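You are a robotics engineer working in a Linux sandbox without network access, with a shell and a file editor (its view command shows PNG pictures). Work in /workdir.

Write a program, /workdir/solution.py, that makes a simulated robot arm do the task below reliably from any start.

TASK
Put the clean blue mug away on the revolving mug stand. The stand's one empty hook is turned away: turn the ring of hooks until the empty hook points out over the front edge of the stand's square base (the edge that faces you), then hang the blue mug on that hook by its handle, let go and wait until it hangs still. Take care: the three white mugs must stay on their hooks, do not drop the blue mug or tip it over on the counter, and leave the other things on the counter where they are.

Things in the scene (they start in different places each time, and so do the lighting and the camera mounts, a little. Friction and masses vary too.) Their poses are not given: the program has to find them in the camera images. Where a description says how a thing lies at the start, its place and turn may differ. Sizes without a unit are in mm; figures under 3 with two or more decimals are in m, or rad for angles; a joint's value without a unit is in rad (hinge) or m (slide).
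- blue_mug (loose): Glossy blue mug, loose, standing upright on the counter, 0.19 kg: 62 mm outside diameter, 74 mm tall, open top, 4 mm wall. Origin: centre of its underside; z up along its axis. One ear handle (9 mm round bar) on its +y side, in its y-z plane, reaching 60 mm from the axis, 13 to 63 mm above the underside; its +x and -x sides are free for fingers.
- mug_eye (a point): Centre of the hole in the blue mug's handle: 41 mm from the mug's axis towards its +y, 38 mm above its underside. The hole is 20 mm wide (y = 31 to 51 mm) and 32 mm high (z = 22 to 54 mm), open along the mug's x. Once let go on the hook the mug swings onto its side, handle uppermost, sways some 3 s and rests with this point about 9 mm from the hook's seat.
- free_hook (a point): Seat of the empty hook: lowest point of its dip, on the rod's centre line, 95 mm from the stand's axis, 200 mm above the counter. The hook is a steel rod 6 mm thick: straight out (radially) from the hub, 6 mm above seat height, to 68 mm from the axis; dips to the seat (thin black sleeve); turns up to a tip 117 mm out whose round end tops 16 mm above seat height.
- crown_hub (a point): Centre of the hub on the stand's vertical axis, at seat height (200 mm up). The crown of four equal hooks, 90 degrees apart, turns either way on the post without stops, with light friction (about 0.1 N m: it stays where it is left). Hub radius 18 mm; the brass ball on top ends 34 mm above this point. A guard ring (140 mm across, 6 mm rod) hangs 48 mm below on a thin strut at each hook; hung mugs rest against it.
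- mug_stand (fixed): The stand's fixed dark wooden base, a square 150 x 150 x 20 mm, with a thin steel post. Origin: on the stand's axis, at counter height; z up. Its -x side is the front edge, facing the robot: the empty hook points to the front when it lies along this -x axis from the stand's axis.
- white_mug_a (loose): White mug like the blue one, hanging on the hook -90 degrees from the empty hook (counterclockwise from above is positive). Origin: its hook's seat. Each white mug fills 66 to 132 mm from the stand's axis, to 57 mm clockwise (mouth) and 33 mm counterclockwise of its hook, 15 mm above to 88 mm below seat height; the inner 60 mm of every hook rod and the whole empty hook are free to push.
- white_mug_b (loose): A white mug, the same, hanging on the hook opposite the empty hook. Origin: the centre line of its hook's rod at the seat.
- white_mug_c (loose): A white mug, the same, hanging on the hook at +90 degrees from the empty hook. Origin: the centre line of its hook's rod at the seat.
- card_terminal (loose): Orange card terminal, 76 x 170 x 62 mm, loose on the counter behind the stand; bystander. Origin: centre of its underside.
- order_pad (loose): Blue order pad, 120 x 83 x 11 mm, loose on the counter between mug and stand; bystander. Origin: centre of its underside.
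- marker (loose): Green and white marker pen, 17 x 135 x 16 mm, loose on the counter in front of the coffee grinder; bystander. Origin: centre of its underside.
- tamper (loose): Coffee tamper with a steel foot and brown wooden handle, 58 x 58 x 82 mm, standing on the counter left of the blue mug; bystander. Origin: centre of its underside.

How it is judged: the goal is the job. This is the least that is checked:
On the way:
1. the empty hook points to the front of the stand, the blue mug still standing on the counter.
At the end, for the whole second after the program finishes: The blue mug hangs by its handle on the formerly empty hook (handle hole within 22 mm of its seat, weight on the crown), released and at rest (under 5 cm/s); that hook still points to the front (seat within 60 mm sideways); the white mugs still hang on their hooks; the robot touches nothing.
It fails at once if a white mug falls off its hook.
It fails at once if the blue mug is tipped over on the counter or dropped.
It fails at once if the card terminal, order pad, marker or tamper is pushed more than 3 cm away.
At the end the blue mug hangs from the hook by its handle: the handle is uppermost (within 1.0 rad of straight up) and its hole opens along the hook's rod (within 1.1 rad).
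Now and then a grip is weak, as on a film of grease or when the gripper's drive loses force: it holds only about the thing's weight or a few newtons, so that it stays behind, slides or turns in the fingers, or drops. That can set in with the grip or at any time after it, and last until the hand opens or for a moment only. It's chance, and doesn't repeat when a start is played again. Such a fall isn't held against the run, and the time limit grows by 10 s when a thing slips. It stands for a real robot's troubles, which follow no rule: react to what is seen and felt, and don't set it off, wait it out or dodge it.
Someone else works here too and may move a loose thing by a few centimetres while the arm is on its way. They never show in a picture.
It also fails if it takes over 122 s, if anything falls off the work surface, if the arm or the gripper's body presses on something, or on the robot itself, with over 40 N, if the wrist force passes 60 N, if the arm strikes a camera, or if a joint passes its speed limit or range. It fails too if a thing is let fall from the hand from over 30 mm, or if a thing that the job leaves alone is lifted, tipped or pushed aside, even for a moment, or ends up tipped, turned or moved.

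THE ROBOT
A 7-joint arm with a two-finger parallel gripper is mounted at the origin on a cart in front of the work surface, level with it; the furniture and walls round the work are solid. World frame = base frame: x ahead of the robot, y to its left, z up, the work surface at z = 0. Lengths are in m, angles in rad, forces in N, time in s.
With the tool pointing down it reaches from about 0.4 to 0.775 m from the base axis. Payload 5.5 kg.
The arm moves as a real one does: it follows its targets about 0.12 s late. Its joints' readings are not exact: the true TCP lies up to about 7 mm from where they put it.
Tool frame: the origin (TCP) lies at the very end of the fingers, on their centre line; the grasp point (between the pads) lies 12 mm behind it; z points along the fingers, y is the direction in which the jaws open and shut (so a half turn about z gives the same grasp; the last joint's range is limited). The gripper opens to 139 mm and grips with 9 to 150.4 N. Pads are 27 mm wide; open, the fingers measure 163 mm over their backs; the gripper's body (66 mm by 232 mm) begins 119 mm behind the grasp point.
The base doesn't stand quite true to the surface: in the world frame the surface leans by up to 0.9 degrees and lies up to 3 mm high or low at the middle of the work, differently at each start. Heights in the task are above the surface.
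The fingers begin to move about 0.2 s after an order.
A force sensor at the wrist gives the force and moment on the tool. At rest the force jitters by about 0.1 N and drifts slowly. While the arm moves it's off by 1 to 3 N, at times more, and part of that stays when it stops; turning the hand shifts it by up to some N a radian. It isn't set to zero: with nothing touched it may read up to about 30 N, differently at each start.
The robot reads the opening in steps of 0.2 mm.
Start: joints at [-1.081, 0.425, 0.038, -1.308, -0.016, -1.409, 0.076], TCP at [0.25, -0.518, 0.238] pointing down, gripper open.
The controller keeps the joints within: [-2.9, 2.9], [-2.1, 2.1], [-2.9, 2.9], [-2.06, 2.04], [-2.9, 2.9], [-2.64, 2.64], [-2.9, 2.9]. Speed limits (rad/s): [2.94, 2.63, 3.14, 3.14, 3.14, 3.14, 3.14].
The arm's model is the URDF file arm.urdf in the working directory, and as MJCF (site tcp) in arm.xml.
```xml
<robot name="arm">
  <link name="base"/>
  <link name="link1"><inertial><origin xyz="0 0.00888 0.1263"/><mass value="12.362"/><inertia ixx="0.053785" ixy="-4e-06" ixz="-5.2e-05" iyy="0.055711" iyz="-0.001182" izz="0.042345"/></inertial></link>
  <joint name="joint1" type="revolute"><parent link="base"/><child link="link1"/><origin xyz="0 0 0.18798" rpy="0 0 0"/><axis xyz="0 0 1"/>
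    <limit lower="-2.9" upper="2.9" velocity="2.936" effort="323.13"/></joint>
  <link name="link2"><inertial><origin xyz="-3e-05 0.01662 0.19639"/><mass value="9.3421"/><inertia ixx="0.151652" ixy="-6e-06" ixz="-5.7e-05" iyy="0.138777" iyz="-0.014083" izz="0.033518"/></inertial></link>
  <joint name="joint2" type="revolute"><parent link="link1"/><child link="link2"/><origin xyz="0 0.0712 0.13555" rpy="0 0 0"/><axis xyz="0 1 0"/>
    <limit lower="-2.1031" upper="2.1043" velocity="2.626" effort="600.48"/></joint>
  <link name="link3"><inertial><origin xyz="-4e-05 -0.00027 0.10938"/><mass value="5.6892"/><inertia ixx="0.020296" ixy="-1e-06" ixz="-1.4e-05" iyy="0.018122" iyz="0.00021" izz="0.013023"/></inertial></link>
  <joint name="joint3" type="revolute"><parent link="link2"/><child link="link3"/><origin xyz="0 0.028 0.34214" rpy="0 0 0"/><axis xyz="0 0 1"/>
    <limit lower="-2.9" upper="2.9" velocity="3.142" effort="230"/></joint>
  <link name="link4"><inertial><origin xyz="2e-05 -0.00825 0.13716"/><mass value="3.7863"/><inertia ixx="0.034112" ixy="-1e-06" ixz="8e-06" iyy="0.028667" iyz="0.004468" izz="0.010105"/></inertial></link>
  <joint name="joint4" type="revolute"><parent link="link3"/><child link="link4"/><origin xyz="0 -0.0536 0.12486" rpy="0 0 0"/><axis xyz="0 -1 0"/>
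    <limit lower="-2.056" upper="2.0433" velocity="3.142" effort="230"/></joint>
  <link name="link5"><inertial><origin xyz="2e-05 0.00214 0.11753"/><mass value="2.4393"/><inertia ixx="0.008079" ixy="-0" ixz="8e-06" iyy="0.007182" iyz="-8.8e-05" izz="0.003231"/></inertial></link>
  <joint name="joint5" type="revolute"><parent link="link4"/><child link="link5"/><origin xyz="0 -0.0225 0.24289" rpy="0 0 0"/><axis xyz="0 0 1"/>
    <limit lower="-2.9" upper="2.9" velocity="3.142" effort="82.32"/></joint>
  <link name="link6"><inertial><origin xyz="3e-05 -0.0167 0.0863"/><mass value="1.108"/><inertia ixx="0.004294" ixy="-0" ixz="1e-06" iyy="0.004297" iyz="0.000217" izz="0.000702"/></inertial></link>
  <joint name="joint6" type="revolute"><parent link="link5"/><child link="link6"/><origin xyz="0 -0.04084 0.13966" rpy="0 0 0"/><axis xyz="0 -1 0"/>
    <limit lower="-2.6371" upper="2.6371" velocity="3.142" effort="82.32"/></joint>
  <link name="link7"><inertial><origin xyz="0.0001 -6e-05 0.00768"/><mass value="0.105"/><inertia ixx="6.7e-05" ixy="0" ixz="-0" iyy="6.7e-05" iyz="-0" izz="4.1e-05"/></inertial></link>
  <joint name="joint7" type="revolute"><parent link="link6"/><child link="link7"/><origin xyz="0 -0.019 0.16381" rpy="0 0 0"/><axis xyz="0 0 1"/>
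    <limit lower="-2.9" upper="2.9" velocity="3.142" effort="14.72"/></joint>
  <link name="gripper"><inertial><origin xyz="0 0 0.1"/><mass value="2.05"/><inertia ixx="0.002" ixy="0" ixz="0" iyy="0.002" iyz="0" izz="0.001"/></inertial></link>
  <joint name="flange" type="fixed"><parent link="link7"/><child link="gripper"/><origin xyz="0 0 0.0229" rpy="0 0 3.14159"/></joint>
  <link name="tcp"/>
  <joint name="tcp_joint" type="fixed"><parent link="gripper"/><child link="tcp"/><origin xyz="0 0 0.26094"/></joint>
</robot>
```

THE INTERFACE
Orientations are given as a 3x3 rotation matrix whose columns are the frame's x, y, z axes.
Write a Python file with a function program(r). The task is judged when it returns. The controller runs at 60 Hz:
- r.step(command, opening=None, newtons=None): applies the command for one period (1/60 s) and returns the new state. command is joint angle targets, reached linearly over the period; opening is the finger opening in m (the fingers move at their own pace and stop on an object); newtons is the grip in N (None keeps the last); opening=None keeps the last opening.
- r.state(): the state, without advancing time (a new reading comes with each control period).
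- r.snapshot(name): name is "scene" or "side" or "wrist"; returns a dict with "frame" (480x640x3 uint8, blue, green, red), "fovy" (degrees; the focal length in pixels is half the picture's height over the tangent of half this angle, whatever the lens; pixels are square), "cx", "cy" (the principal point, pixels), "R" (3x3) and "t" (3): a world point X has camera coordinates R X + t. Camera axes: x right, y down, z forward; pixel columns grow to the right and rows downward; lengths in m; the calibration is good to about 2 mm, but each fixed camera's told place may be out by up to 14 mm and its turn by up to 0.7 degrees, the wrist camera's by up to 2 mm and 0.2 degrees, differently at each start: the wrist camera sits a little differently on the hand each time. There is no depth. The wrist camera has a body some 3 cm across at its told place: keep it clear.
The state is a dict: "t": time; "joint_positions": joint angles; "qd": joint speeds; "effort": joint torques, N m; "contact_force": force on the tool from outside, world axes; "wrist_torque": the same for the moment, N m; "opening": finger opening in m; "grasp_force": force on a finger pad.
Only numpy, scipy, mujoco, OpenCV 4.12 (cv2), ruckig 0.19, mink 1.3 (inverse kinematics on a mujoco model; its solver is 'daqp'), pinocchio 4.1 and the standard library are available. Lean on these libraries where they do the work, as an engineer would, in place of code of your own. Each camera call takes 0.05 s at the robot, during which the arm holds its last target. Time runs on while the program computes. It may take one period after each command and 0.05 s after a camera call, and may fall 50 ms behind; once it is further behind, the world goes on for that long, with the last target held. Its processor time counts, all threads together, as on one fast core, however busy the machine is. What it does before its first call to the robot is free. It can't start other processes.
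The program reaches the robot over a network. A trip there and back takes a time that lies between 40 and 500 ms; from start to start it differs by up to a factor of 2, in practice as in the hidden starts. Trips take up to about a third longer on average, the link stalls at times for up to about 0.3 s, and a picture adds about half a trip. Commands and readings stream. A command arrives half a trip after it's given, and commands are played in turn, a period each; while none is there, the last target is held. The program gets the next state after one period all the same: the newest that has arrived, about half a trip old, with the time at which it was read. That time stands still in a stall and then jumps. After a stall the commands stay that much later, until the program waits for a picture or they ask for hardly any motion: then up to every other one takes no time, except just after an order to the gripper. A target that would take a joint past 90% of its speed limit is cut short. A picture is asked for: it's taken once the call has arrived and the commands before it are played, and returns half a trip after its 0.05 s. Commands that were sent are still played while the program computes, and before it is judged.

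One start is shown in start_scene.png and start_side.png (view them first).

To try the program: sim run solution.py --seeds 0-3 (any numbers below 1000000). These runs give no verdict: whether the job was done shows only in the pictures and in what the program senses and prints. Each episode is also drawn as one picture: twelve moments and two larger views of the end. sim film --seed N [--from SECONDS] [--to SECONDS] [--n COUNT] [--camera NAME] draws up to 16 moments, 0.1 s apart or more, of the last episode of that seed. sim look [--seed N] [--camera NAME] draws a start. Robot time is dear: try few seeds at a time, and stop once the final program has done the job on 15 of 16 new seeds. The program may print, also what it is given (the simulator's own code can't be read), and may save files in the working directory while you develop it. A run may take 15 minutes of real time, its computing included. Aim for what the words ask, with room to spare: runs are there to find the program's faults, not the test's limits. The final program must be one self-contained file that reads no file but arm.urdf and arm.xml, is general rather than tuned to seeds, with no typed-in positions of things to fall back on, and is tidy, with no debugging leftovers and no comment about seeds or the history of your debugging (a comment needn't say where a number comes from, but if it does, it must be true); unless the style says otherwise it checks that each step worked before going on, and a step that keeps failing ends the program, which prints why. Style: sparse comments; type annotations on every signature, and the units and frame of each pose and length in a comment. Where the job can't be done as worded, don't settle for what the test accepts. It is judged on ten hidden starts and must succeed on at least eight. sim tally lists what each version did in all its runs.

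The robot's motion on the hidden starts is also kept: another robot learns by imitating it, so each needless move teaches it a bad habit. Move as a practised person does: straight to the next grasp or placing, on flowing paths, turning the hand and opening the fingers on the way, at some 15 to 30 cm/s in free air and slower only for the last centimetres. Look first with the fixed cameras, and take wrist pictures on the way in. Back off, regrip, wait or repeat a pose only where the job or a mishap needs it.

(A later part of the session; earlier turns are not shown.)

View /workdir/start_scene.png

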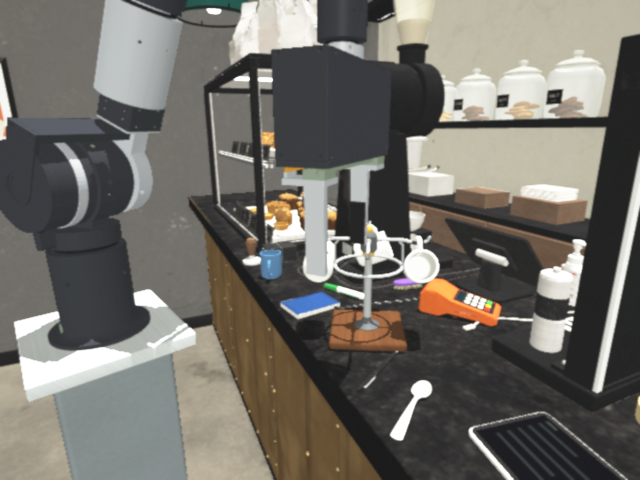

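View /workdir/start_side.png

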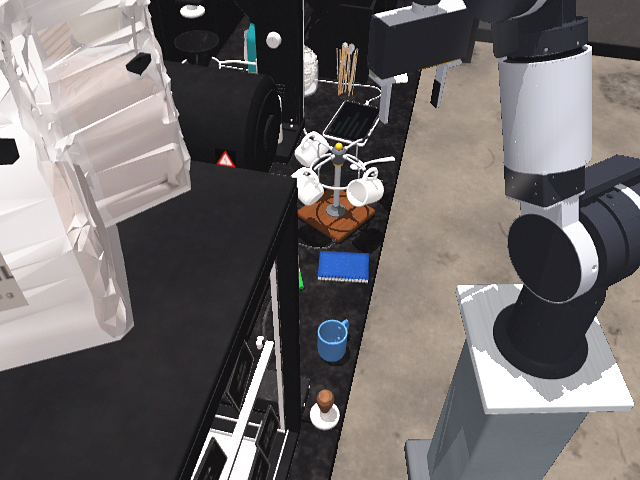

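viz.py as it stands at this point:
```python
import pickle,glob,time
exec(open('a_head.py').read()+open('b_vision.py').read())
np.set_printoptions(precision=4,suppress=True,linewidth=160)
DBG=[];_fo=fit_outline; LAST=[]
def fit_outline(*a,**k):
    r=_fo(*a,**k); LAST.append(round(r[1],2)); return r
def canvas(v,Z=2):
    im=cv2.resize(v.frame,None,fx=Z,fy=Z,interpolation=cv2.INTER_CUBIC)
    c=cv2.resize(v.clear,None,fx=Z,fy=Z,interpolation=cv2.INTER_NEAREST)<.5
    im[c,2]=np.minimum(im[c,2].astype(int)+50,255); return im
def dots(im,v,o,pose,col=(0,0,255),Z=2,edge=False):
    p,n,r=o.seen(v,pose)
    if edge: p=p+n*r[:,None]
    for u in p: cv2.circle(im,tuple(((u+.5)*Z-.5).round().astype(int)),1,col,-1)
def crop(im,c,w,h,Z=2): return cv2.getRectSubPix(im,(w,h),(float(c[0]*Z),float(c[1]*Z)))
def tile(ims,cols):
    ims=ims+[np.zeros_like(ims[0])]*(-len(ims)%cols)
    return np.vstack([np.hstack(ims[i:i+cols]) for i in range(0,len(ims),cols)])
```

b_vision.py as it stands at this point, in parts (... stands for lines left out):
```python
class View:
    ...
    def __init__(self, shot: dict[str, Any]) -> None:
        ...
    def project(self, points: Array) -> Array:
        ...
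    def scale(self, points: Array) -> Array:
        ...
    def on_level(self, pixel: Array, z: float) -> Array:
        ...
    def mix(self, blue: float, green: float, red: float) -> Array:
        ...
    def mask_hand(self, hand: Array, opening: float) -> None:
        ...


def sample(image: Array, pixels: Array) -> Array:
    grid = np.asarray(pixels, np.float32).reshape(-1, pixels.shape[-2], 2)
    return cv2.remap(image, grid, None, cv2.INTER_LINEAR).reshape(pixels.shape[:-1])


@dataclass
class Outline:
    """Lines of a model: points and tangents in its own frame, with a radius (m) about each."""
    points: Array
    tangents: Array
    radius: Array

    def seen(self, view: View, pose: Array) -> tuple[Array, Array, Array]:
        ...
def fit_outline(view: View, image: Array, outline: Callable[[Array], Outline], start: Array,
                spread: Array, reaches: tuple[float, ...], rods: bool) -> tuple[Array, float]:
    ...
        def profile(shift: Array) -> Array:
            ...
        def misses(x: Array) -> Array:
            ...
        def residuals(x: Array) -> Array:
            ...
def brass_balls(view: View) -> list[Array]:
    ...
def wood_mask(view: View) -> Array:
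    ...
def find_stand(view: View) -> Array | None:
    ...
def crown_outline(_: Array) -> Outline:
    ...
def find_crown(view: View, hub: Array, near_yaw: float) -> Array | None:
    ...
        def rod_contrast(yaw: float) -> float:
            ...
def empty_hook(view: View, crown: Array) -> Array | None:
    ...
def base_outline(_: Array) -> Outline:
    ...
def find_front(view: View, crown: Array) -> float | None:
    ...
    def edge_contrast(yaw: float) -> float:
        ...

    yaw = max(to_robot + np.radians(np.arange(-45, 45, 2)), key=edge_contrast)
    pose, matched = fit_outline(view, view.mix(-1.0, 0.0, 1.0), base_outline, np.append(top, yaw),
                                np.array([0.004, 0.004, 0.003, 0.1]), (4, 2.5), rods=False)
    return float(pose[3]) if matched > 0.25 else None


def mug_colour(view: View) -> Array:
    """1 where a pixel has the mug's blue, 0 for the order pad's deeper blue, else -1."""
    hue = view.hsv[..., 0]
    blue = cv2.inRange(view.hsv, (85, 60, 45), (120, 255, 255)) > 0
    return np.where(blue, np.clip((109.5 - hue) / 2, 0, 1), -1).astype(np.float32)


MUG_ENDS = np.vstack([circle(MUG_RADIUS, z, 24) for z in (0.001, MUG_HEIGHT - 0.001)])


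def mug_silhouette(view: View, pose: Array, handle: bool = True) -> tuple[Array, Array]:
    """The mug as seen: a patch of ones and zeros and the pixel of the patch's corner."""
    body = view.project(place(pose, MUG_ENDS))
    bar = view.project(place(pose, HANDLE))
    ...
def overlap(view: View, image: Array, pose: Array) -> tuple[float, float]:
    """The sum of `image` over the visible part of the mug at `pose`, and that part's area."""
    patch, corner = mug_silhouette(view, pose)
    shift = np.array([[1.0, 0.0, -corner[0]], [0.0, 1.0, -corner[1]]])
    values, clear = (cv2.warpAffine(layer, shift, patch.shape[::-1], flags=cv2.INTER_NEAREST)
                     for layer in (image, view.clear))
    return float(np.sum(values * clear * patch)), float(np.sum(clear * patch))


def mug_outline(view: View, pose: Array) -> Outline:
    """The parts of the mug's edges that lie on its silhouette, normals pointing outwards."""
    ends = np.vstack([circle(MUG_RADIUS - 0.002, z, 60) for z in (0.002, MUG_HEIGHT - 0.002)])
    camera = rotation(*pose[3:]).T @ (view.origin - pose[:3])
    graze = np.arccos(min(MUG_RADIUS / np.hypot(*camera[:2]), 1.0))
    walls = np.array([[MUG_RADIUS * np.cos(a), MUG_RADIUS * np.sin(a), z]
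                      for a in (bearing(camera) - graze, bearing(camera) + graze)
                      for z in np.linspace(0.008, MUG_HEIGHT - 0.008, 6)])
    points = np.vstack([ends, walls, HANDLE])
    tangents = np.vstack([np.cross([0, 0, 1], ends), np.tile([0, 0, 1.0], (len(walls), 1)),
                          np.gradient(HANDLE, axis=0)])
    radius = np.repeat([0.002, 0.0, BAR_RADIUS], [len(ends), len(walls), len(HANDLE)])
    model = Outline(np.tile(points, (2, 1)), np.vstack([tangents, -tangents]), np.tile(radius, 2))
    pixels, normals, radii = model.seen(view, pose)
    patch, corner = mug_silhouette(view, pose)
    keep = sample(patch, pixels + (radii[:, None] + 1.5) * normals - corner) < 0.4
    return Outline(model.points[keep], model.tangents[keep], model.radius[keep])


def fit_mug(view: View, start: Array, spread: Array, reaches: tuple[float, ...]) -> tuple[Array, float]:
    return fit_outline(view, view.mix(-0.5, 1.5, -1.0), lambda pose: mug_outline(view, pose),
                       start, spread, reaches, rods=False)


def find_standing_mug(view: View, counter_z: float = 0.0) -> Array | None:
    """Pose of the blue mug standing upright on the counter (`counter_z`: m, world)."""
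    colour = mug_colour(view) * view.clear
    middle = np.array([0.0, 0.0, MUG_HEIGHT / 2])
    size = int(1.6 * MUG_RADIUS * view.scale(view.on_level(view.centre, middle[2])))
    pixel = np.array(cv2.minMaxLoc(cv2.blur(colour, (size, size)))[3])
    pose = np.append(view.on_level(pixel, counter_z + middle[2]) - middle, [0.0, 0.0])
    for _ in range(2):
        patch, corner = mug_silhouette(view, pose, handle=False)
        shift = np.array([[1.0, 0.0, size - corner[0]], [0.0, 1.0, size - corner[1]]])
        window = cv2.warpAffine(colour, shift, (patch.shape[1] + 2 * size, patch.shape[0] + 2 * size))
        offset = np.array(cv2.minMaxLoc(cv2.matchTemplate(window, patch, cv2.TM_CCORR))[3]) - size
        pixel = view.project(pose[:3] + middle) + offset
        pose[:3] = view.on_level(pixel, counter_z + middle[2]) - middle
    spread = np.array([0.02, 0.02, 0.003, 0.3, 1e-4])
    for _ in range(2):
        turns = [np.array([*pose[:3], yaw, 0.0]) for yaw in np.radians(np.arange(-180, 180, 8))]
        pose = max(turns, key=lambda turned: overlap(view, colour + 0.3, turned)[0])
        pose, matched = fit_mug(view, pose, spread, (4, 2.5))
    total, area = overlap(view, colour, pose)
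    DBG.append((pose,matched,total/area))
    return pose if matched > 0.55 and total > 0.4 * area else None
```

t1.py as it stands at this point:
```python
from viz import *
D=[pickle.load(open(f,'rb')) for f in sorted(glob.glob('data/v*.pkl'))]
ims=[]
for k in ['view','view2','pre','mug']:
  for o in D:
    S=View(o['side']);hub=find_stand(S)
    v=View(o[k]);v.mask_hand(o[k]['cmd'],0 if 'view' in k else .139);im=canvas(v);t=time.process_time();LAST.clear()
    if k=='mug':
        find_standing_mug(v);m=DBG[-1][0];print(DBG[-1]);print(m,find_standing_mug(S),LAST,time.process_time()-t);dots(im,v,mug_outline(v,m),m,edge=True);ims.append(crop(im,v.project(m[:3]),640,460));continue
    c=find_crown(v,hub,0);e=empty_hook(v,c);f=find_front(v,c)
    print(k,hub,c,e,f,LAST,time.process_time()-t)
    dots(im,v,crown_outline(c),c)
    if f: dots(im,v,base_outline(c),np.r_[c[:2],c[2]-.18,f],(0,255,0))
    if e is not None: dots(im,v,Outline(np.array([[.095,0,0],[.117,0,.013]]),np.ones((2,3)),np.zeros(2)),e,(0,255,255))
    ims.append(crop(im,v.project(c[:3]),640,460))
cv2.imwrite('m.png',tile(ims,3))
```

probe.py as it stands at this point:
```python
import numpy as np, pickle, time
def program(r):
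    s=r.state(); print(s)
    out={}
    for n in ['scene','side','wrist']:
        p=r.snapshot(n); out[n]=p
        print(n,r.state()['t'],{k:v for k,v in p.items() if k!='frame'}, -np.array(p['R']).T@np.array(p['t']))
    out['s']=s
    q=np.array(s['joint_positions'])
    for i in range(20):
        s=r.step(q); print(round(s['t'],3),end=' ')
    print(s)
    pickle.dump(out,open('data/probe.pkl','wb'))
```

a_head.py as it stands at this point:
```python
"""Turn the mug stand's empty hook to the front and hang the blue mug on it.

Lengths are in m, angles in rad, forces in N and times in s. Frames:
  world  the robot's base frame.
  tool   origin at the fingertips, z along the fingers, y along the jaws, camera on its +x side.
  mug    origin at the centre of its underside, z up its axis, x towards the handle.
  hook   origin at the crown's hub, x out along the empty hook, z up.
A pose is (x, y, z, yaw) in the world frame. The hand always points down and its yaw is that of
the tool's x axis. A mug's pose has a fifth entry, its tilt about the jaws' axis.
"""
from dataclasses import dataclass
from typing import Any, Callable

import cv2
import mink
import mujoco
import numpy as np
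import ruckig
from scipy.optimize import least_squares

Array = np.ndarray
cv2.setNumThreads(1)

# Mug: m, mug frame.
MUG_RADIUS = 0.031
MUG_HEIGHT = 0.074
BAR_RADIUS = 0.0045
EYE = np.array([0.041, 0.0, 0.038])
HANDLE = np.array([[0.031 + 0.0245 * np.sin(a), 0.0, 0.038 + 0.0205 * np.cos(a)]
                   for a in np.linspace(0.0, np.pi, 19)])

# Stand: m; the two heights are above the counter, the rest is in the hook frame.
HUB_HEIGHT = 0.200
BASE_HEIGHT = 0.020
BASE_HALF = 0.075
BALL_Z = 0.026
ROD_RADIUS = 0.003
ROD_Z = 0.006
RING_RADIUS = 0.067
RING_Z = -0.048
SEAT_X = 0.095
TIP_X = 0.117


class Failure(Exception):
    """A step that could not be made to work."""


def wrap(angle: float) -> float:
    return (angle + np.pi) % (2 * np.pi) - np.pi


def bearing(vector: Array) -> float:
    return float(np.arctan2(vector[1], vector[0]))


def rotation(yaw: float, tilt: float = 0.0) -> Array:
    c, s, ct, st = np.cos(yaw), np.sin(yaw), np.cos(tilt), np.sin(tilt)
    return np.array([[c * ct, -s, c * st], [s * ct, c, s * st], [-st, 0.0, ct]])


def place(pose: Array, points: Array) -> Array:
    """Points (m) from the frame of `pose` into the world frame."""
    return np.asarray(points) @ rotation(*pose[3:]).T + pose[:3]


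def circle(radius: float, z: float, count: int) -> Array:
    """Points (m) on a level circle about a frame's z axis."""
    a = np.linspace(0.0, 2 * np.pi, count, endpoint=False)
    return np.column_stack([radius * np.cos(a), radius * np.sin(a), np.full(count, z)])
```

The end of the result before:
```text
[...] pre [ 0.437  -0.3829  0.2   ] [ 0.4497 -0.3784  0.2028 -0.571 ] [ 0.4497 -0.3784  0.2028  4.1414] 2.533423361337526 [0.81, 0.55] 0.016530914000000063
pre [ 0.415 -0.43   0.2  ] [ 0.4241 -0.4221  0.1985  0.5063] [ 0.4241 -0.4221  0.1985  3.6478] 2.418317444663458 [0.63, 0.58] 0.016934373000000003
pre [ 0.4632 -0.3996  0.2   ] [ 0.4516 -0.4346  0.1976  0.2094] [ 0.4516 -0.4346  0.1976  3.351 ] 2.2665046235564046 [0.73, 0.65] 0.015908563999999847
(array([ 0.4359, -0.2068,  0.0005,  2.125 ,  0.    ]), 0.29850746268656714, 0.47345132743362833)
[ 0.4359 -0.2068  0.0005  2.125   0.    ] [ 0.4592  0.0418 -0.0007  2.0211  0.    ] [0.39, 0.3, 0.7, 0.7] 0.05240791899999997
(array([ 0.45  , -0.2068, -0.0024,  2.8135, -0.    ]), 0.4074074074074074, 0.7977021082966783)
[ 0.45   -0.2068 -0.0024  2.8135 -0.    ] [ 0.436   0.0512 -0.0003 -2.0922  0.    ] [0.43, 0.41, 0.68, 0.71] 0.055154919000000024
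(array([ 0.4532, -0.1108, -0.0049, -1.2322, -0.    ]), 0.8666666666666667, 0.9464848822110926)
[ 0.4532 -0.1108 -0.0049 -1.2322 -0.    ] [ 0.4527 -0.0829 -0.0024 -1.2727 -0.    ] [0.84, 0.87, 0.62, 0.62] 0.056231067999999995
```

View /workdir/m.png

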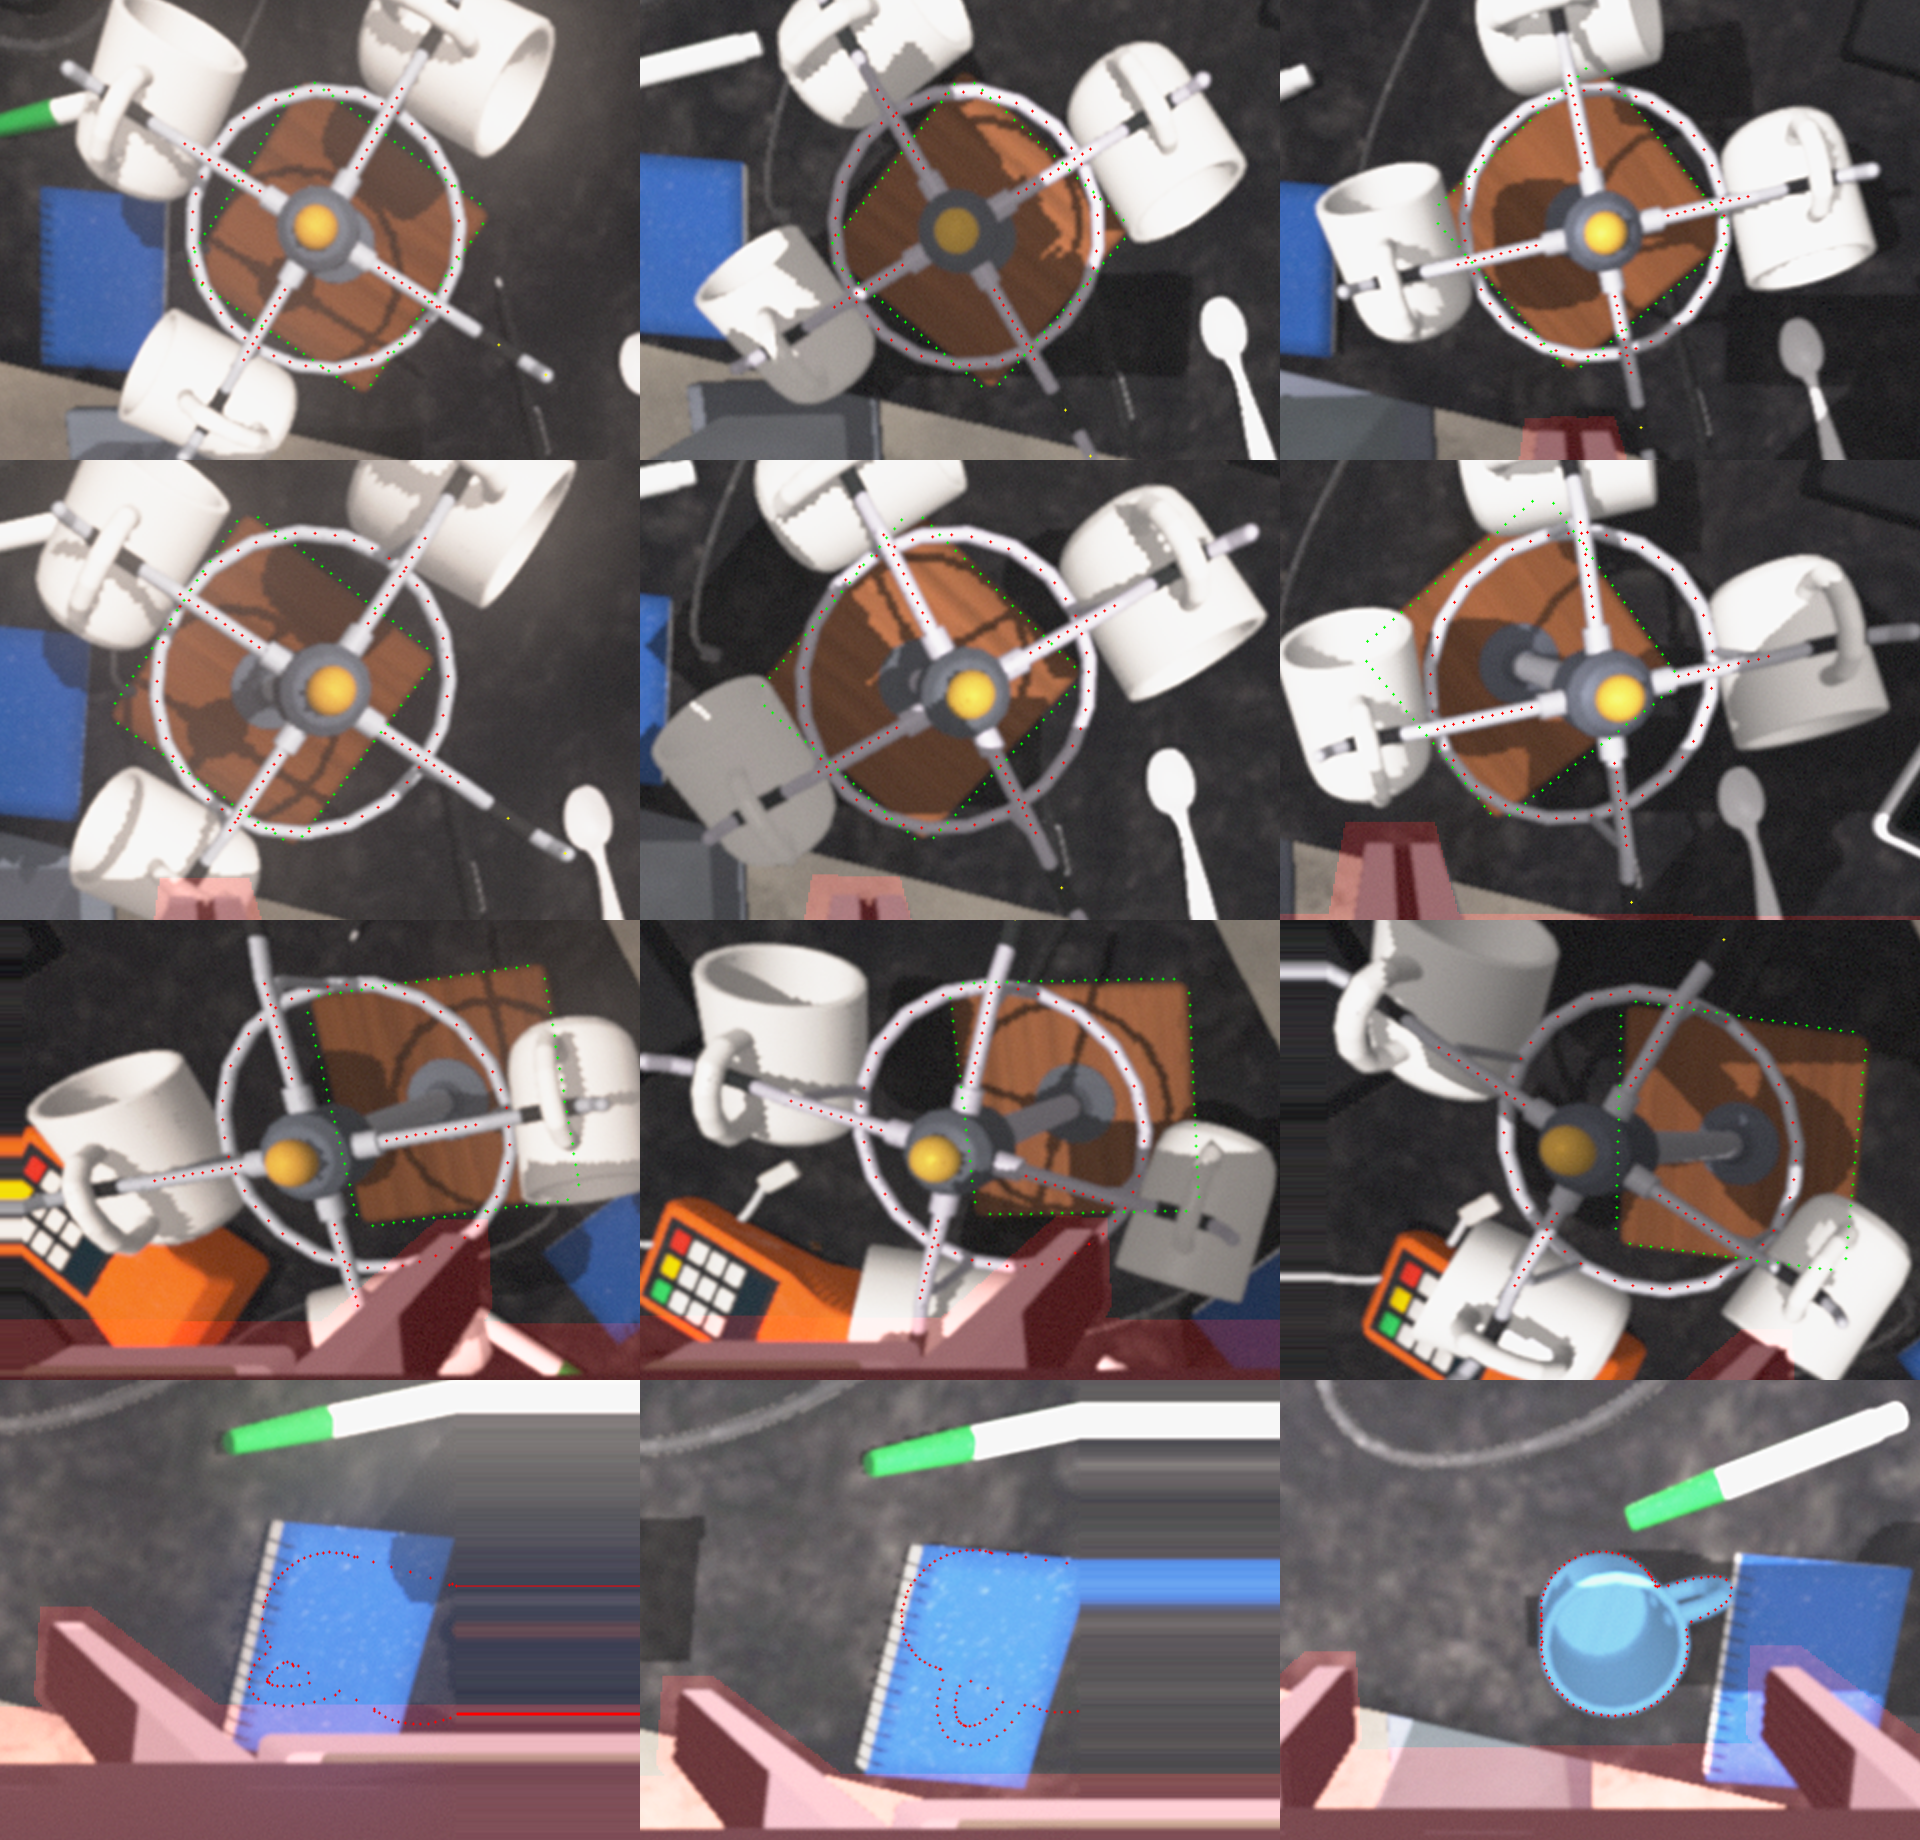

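```bash
cd /workdir; python - <<'E'
s=open('b_vision.py').read()
a=s.index('def mug_colour'); b=s.index('MUG_ENDS =')
s=s[:a]+'''def mug_colour(view: View, hue_limit: float = 109.5) -> Array:
    """1 where a pixel has the mug's blue, 0 for the order pad's deeper blue, else -1."""
    blue = (cv2.inRange(view.hsv, (85, 60, 45), (120, 255, 255))
            | cv2.inRange(view.hsv, (80, 25, 235), (105, 255, 255))) > 0
    lighter = np.clip((np.float32(hue_limit) - view.hsv[..., 0]) / 2, 0, 1)
    return np.where(blue, lighter, np.float32(-1))


'''+s[b:]
a=s.index('def find_standing_mug')
s=s[:a]+'''def fit_standing_mug(view: View, colour: Array, pixel: Array, counter_z: float) -> tuple[Array, float]:
    """Pose of an upright mug seen near `pixel`, and how well it fits (0 to 1)."""
    middle = np.array([0.0, 0.0, MUG_HEIGHT / 2])
    pose = np.append(view.on_level(pixel, counter_z + middle[2]) - middle, [0.0, 0.0])
    for _ in range(2):
        patch, corner = mug_silhouette(view, pose, handle=False)
        margin = min(patch.shape) // 4
        around = cut(colour, corner - margin, np.add(patch.shape, 2 * margin))
        offset = np.array(cv2.minMaxLoc(cv2.matchTemplate(around, patch, cv2.TM_CCORR))[3]) - margin
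        pixel = view.project(pose[:3] + middle) + offset
        pose[:3] = view.on_level(pixel, counter_z + middle[2]) - middle
    patch, corner = mug_silhouette(view, pose, handle=False)
    inside = patch * cut(colour, corner, patch.shape) > 0
    if not inside.any():
        return pose, 0.0
    hue = np.median(cut(view.hsv[..., 0], corner, patch.shape)[inside])
    own = mug_colour(view, min(hue + 4.5, 110.0)) + 0.3
    for _ in range(2):
        turns = [np.array([*pose[:3], yaw, 0.0]) for yaw in np.radians(np.arange(-180, 180, 8))]
        pose = max(turns, key=lambda turned: overlap(view, own, turned)[0])
        pose, matched = fit_mug(view, pose, np.array([0.02, 0.02, 0.003, 0.3, 1e-4]), (4, 2.5))
    total, area = overlap(view, colour, pose)
    return pose, matched if total > 0.4 * area else 0.0


def find_standing_mug(view: View, counter_z: float) -> Array | None:
    """Pose of the blue mug standing upright on the counter (`counter_z`: m, world)."""
    colour = mug_colour(view) * view.clear
    size = int(1.6 * MUG_RADIUS * view.scale(view.on_level(view.centre, MUG_HEIGHT / 2)))
    filled = cv2.blur(colour, (size, size))
    blobs = filled - 0.5 * cv2.blur(np.maximum(colour, 0), (2 * size, 2 * size))
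    best, best_match = None, 0.55
    for _ in range(3):
        pixel = cv2.minMaxLoc(blobs)[3]
        if filled[pixel[::-1]] < 0.2 or best_match > 0.75:
            break
        cv2.circle(blobs, pixel, size, -1.0, -1)
        pose, matched = fit_standing_mug(view, colour, np.array(pixel), counter_z)
        DBG.append((pose,matched))
        if matched > best_match:
            best, best_match = pose, matched
    return best

'''
a=s.index('    shift = np.array([[1.0, 0.0, -corner[0]]'); b=s.index('    return float(np.sum(values * clear')
s=s[:a]+'    values, clear = cut(image, corner, patch.shape), cut(view.clear, corner, patch.shape)\n'+s[b:]
s=s.replace('''@dataclass
class Outline''','''def cut(image: Array, corner: Array, shape: Array | tuple[int, ...]) -> Array:
    """A window of `shape` (rows, columns) from pixel `corner`, zero beyond the picture."""
    shift = np.array([[1.0, 0.0, -corner[0]], [0.0, 1.0, -corner[1]]])
    return cv2.warpAffine(image, shift, (int(shape[1]), int(shape[0])), flags=cv2.INTER_NEAREST)


@dataclass
class Outline''')
open('b_vision.py','w').write(s)
E
cat > t2.py <<'E'
from viz import *
D=[pickle.load(open(f,'rb')) for f in sorted(glob.glob('data/v*.pkl'))]
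ims=[]
cal=pickle.load(open('data/probe.pkl','rb'))['side']
for s in range(48):
    v=View({**cal,'frame':cv2.imread(f'looks/side_{s}.png')});DBG.clear();t=time.process_time()
    h=find_stand(v);m=find_standing_mug(v,0);print(s,h,m,[round(d[1],2) for d in DBG],round(time.process_time()-t,3))
    im=canvas(v,3)
    if m is None: m=DBG[0][0]
    dots(im,v,mug_outline(v,m),m,edge=True,Z=3);ims.append(crop(im,v.project(m[:3]+[0,0,.04]),190,190,3))
for o in D:
    v=View(o['mug']);v.mask_hand(o['mug']['cmd'],.139);DBG.clear();m=find_standing_mug(v,0);print(m,[round(d[1],2) for d in DBG])
    im=canvas(v,1);dots(im,v,mug_outline(v,m),m,edge=True,Z=1);ims.append(crop(im,v.project(m[:3]+[0,0,.04]),190,190,1))
cv2.imwrite('m.png',tile(ims,9))
E
python t2.py
```

View /workdir/m.png

```text
0 [ 0.4493 -0.4045  0.2   ] [ 0.4317 -0.0515 -0.0012  0.8996  0.    ] [0.77] 0.027
1 [ 0.4413 -0.374   0.2   ] [ 0.4563  0.0402 -0.0016  2.037   0.    ] [0.7, 0.7, 0.0] 0.063
2 [ 0.4293 -0.4335  0.2   ] [ 0.4135 -0.1112 -0.0022 -1.2793 -0.    ] [0.62, 0.62] 0.045
3 [ 0.3888 -0.4512  0.2   ] [ 0.4296  0.0338 -0.0002 -2.1354 -0.    ] [0.68, 0.68] 0.039
4 [ 0.4282 -0.3649  0.2   ] [ 0.4316 -0.0531 -0.0008 -1.6168 -0.    ] [0.62, 0.62] 0.044
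5 [ 0.4553 -0.4215  0.2   ] [ 0.4382 -0.0935  0.0005  1.851   0.    ] [0.72, 0.72, 0.0] 0.06
6 [ 0.4275 -0.4483  0.2   ] [ 0.433  -0.092  -0.0007  1.5344  0.    ] [0.71, 0.71] 0.04
7 [ 0.4295 -0.3762  0.2   ] [ 0.451  -0.0099  0.0003  0.9406  0.    ] [0.67, 0.67, 0.0] 0.06
8 [ 0.4032 -0.3988  0.2   ] [ 0.4282 -0.0538 -0.      0.2337 -0.    ] [0.72, 0.72, 0.72] 0.059
9 [ 0.4423 -0.4571  0.2   ] [ 0.4333 -0.0417 -0.0002  1.9867  0.    ] [0.74, 0.74] 0.038
10 [ 0.4521 -0.4196  0.2   ] [ 0.4921  0.0338 -0.001  -2.8699  0.    ] [0.75] 0.022
11 [ 0.4321 -0.4408  0.2   ] [ 0.4475  0.0098 -0.0026 -0.9435 -0.    ] [0.67, 0.67] 0.044
12 [ 0.4009 -0.3704  0.2   ] [ 0.4166 -0.037  -0.0002  1.132   0.    ] [0.74, 0.74, 0.0] 0.06
13 [ 0.414  -0.4341  0.2   ] [ 0.397  -0.1008 -0.0006 -1.5729 -0.    ] [0.7, 0.7] 0.039
14 [ 0.4288 -0.3943  0.2   ] [ 0.4609  0.056  -0.0041 -2.078  -0.    ] [0.7, 0.7] 0.049
15 [ 0.4305 -0.3758  0.2   ] [ 0.4223  0.0533 -0.0005 -0.1916 -0.    ] [0.65, 0.65, 0.65] 0.057
16 [ 0.4508 -0.4271  0.2   ] [ 0.4374 -0.0467 -0.0003 -1.6087 -0.    ] [0.63, 0.63, 0.0] 0.06
17 [ 0.4621 -0.4629  0.2   ] [ 0.4638 -0.0913 -0.0003  3.0641 -0.    ] [0.73, 0.73, 0.73] 0.058
18 [ 0.4218 -0.4151  0.2   ] [ 0.4251 -0.0629 -0.0005  2.1938  0.    ] [0.72, 0.72] 0.038
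19 [ 0.4228 -0.3769  0.2   ] [ 0.4522  0.0304 -0.0013 -2.0869 -0.    ] [0.63, 0.63] 0.04
20 [ 0.3951 -0.4313  0.2   ] [ 0.4039 -0.1239 -0.0024  0.4115 -0.    ] [0.75, 0.75] 0.042
21 [ 0.4621 -0.3859  0.2   ] [ 0.4548 -0.0607 -0.0005 -1.7172 -0.    ] [0.66, 0.66, 0.44] 0.059
22 [ 0.4394 -0.4185  0.2   ] [ 0.466   0.021  -0.0004 -0.9455 -0.    ] [0.64, 0.64] 0.042
23 [ 0.4509 -0.3734  0.2   ] [ 0.4558 -0.1039 -0.0026  0.5495  0.    ] [0.73, 0.73] 0.044
24 [ 0.4255 -0.4045  0.2   ] [ 0.4134 -0.0954 -0.0012  1.7659 -0.    ] [0.69, 0.69] 0.039
25 [ 0.4413 -0.4473  0.2   ] [ 0.4289 -0.0849 -0.0006  0.8703  0.    ] [0.76] 0.02
26 [ 0.4321 -0.4331  0.2   ] [ 0.4637 -0.0669 -0.0011 -0.7796 -0.    ] [0.7, 0.7, 0.7] 0.058
27 [ 0.4202 -0.4442  0.2   ] [ 0.4225 -0.0653 -0.0001 -1.4654 -0.    ] [0.74, 0.74, 0.0] 0.058
28 [ 0.4418 -0.4037  0.2   ] [ 0.4734  0.0218 -0.0004 -0.0438 -0.    ] [0.58, 0.58, 0.58] 0.059
29 [ 0.4131 -0.3977  0.2   ] [ 0.4464  0.033  -0.0009 -1.9526  0.    ] [0.67, 0.67] 0.041
30 [ 0.4077 -0.3936  0.2   ] [ 0.4683  0.068  -0.0004 -1.4283 -0.    ] [0.66, 0.66] 0.04
31 [ 0.4395 -0.3659  0.2   ] [ 0.439  -0.0889 -0.0009 -1.1442 -0.    ] [0.59, 0.59, 0.59] 0.059
32 [ 0.4222 -0.442   0.2   ] [ 0.4159 -0.0634 -0.0003  0.1461  0.    ] [0.73, 0.73, 0.73] 0.057
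33 [ 0.4272 -0.4069  0.2   ] [ 0.4446 -0.0546 -0.0003 -1.023  -0.    ] [0.65, 0.65] 0.039
34 [ 0.3933 -0.3846  0.2   ] [ 0.418  -0.1168 -0.0012  0.8439 -0.    ] [0.75, 0.74] 0.04
35 [ 0.4001 -0.4111  0.2   ] [ 0.4502  0.0317 -0.0011 -1.5958 -0.    ] [0.67, 0.67] 0.039
36 [ 0.4377 -0.4617  0.2   ] [ 0.4422 -0.0841 -0.0001 -0.5833 -0.    ] [0.74, 0.74] 0.041
37 [ 0.4067 -0.3647  0.2   ] [ 0.4296  0.0692 -0.0007 -0.3639 -0.    ] [0.67, 0.67, 0.67] 0.056
38 [ 0.4463 -0.4418  0.2   ] [ 0.4582 -0.1172 -0.0003  1.9475  0.    ] [0.74, 0.74] 0.04
39 [ 0.4213 -0.4101  0.2   ] [ 0.4294 -0.0813 -0.0014 -2.2599 -0.    ] [0.64, 0.64] 0.041
40 [ 0.4173 -0.382   0.2   ] [ 0.4346 -0.0251 -0.001   1.8125  0.    ] [0.71, 0.71] 0.04
41 [ 0.4614 -0.4106  0.2   ] [ 0.4596 -0.0357 -0.0005 -2.6069 -0.    ] [0.78] 0.022
42 [ 0.4482 -0.3629  0.2   ] [ 0.4668 -0.0727 -0.0012 -1.1515 -0.    ] [0.6, 0.6] 0.042
43 [ 0.431  -0.4274  0.2   ] [ 0.4465  0.0541 -0.0006 -0.2786 -0.    ] [0.74, 0.74, 0.74] 0.057
44 [ 0.3771 -0.4041  0.2   ] [ 0.4055 -0.0705 -0.0009 -1.9986 -0.    ] [0.67, 0.67] 0.041
45 [ 0.4511 -0.3781  0.2   ] [ 0.4454 -0.0598 -0.0015 -2.9507 -0.    ] [0.71, 0.71, 0.71] 0.059
46 [ 0.4217 -0.4137  0.2   ] [ 0.4355 -0.0527 -0.0012  1.0498  0.    ] [0.69, 0.69] 0.04
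47 [ 0.4286 -0.3879  0.2   ] [ 0.4363  0.052  -0.0006  2.427   0.    ] [0.73, 0.73, 0.73] 0.057
[ 0.4663  0.0516  0.001   2.0242 -0.    ] [0.74, 0.3, 0.36]
[ 0.432   0.0349 -0.0005 -2.0771 -0.    ] [0.41, 0.41, 0.97]
[ 0.4532 -0.1108 -0.0049 -1.2322 -0.    ] [0.87]
```

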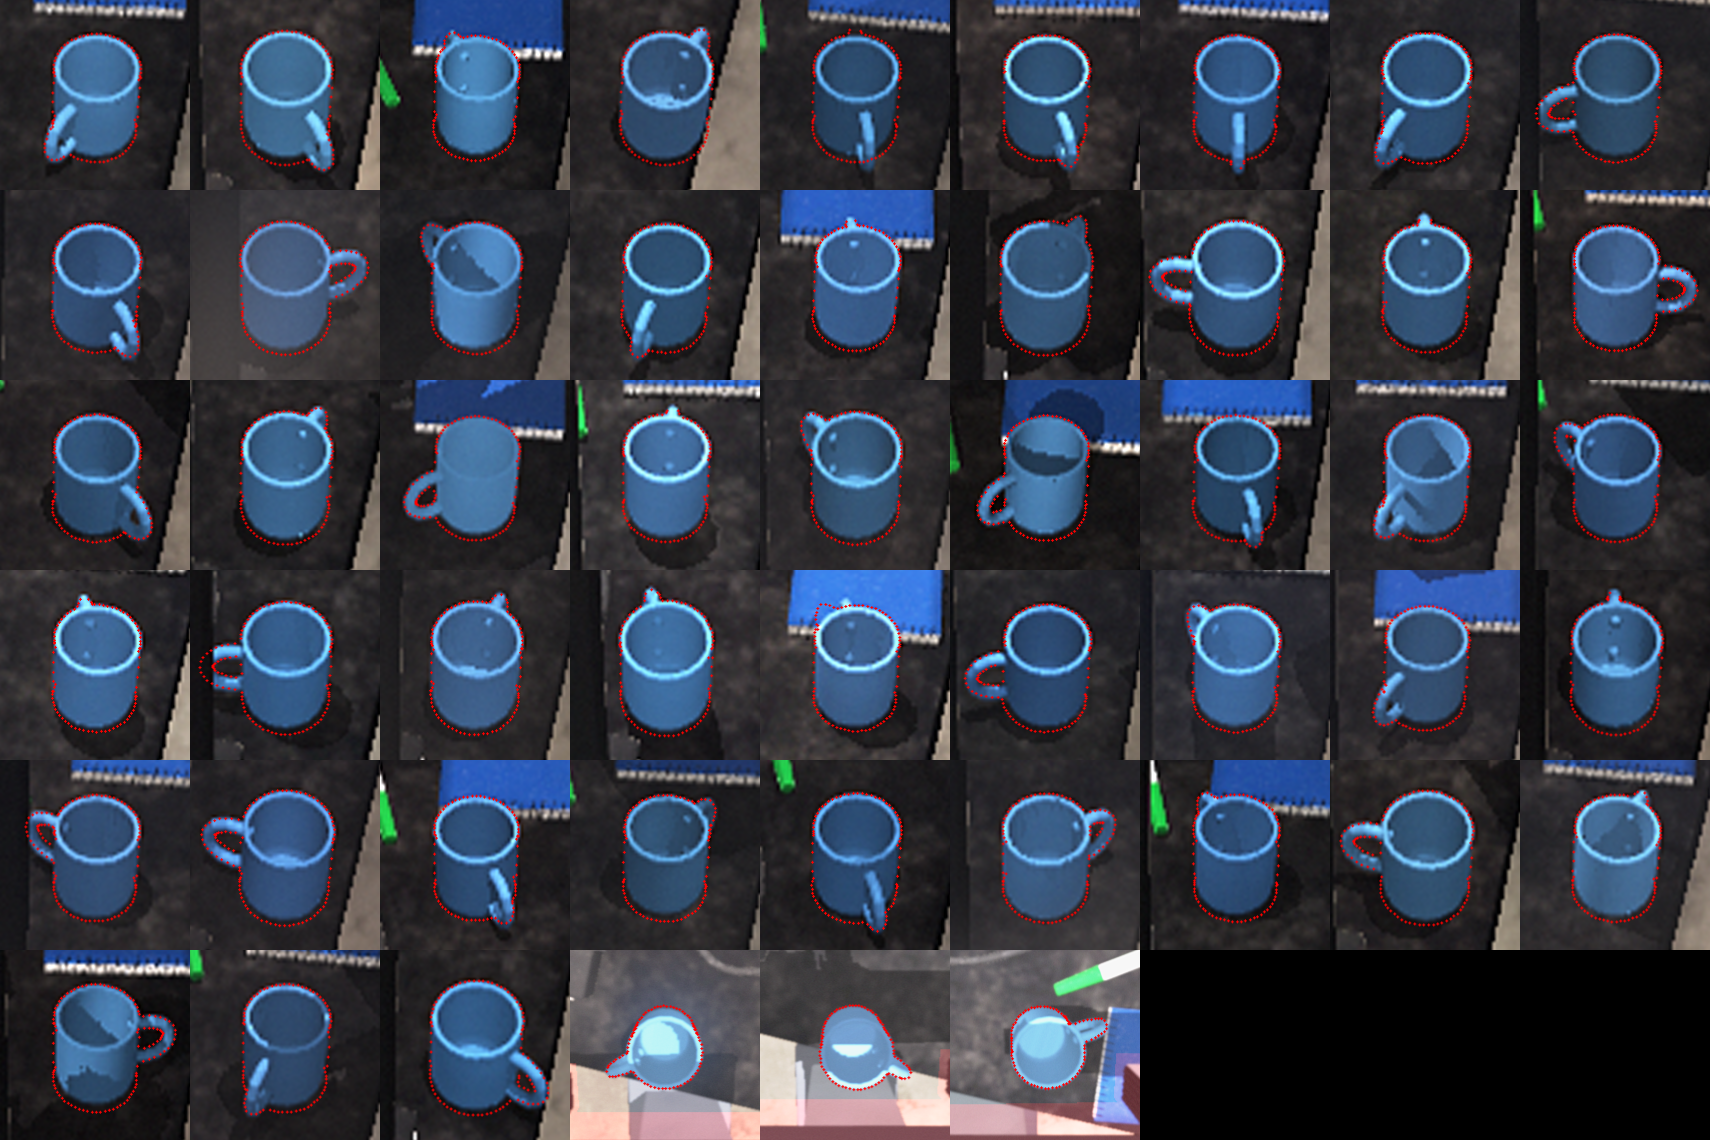

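```bash
cd /workdir; python - <<'E'
s=open('b_vision.py').read()
s=s.replace("MUG_ENDS = np.vstack([circle(MUG_RADIUS, z, 24) for z in (0.001, MUG_HEIGHT - 0.001)])",
"""MUG_HULL = np.vstack([circle(MUG_RADIUS - FOOT_RADIUS * (1 - np.sin(a)), FOOT_RADIUS * (1 - np.cos(a)), 24)
                      for a in (0.3, 0.9, 1.5)] + [circle(MUG_RADIUS, MUG_HEIGHT - 0.001, 24)])""").replace('MUG_ENDS','MUG_HULL')
s=s.replace("ends = np.vstack([circle(MUG_RADIUS - 0.002, z, 60) for z in (0.002, MUG_HEIGHT - 0.002)])",
"""ends = np.vstack([circle(MUG_RADIUS - FOOT_RADIUS, FOOT_RADIUS, 60),
                      circle(MUG_RADIUS - LIP_RADIUS, MUG_HEIGHT - LIP_RADIUS, 60)])""")
s=s.replace("np.repeat([0.002, 0.0, BAR_RADIUS], [len(ends), len(walls), len(HANDLE)])","np.repeat([FOOT_RADIUS, LIP_RADIUS, 0.0, BAR_RADIUS], [60, 60, len(walls), len(HANDLE)])")
s=s.replace("np.linspace(0.008, MUG_HEIGHT - 0.008, 6)","np.linspace(0.015, MUG_HEIGHT - 0.008, 6)")
open('b_vision.py','w').write(s)
s=open('a_head.py').read()
s=s.replace("BAR_RADIUS =","FOOT_RADIUS = 0.008\nLIP_RADIUS = 0.002\nBAR_RADIUS =")
open('a_head.py','w').write(s)
E
for f in 0.005 0.007 0.009 0.011 0.013; do sed -i "s/^FOOT_RADIUS = .*/FOOT_RADIUS = $f/" a_head.py; echo $f; python t2.py > o.txt; head -48 o.txt | python -c "
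import sys,re,numpy as np
print(np.mean([max(eval(re.findall(r'\[[^\]]*\]',l)[-1])) for l in sys.stdin]))"; tail -3 o.txt; done
python -c "
import cv2,pickle,glob,numpy as np
D=[pickle.load(open(f,'rb')) for f in sorted(glob.glob('data/v*.pkl'))]
a=[cv2.imread(f'looks/side_{s}.png') for s in (15,36,41)]
from viz import *
cal=pickle.load(open('data/probe.pkl','rb'))['side'];ims=[]
for f in a:
    v=View({**cal,'frame':f});m=find_standing_mug(v,0);im=canvas(v,10);dots(im,v,mug_outline(v,m),m,edge=True,Z=10);ims.append(crop(im,v.project(m[:3]+[0,0,.04]),600,600,10))
for o in D:
    v=View(o['mug']);v.mask_hand(o['mug']['cmd'],.139);m=find_standing_mug(v,0);im=canvas(v,4);dots(im,v,mug_outline(v,m),m,edge=True,Z=4);ims.append(crop(im,v.project(m[:3]+[0,0,.04]),600,600,4))
cv2.imwrite('m.png',tile(ims,3))
"
```

View /workdir/m.png

```text
0.005
0.7527083333333332
[ 0.4661  0.0516  0.001   2.0206 -0.    ] [0.76]
[ 0.4323  0.035   0.0003 -2.0806 -0.    ] [0.4, 0.4, 0.97]
[ 0.4534 -0.1108 -0.0045 -1.2358 -0.    ] [0.88]
0.007
0.8331249999999999
[ 0.4662  0.0517  0.0012  2.0222 -0.    ] [0.77]
[ 0.4326  0.0351  0.0009 -2.0811  0.    ] [0.31, 0.31, 0.97]
[ 0.4537 -0.1107 -0.0039 -1.2396 -0.    ] [0.89]
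0.009
0.9027083333333333
[ 0.4663  0.0517  0.0013  2.0231 -0.    ] [0.81]
[ 0.4328  0.0351  0.0012 -2.0822  0.    ] [0.41, 0.41, 0.97]
[ 0.4539 -0.1106 -0.0032 -1.2514  0.    ] [0.91]
0.011
0.9372916666666665
[ 0.4661  0.0516  0.001   2.0228 -0.    ] [0.88]
[ 0.4329  0.0352  0.0017 -2.0839  0.    ] [0.38, 0.38, 0.97]
[ 0.4542 -0.1106 -0.0026 -1.2618  0.    ] [0.89]
0.013
0.9508333333333333
[ 0.466   0.0517  0.0008  2.0196 -0.    ] [0.92]
[ 0.4332  0.0352  0.0024 -2.0854  0.    ] [0.47, 0.47, 0.97]
[ 0.4545 -0.1105 -0.002  -1.2622  0.    ] [0.91]
```

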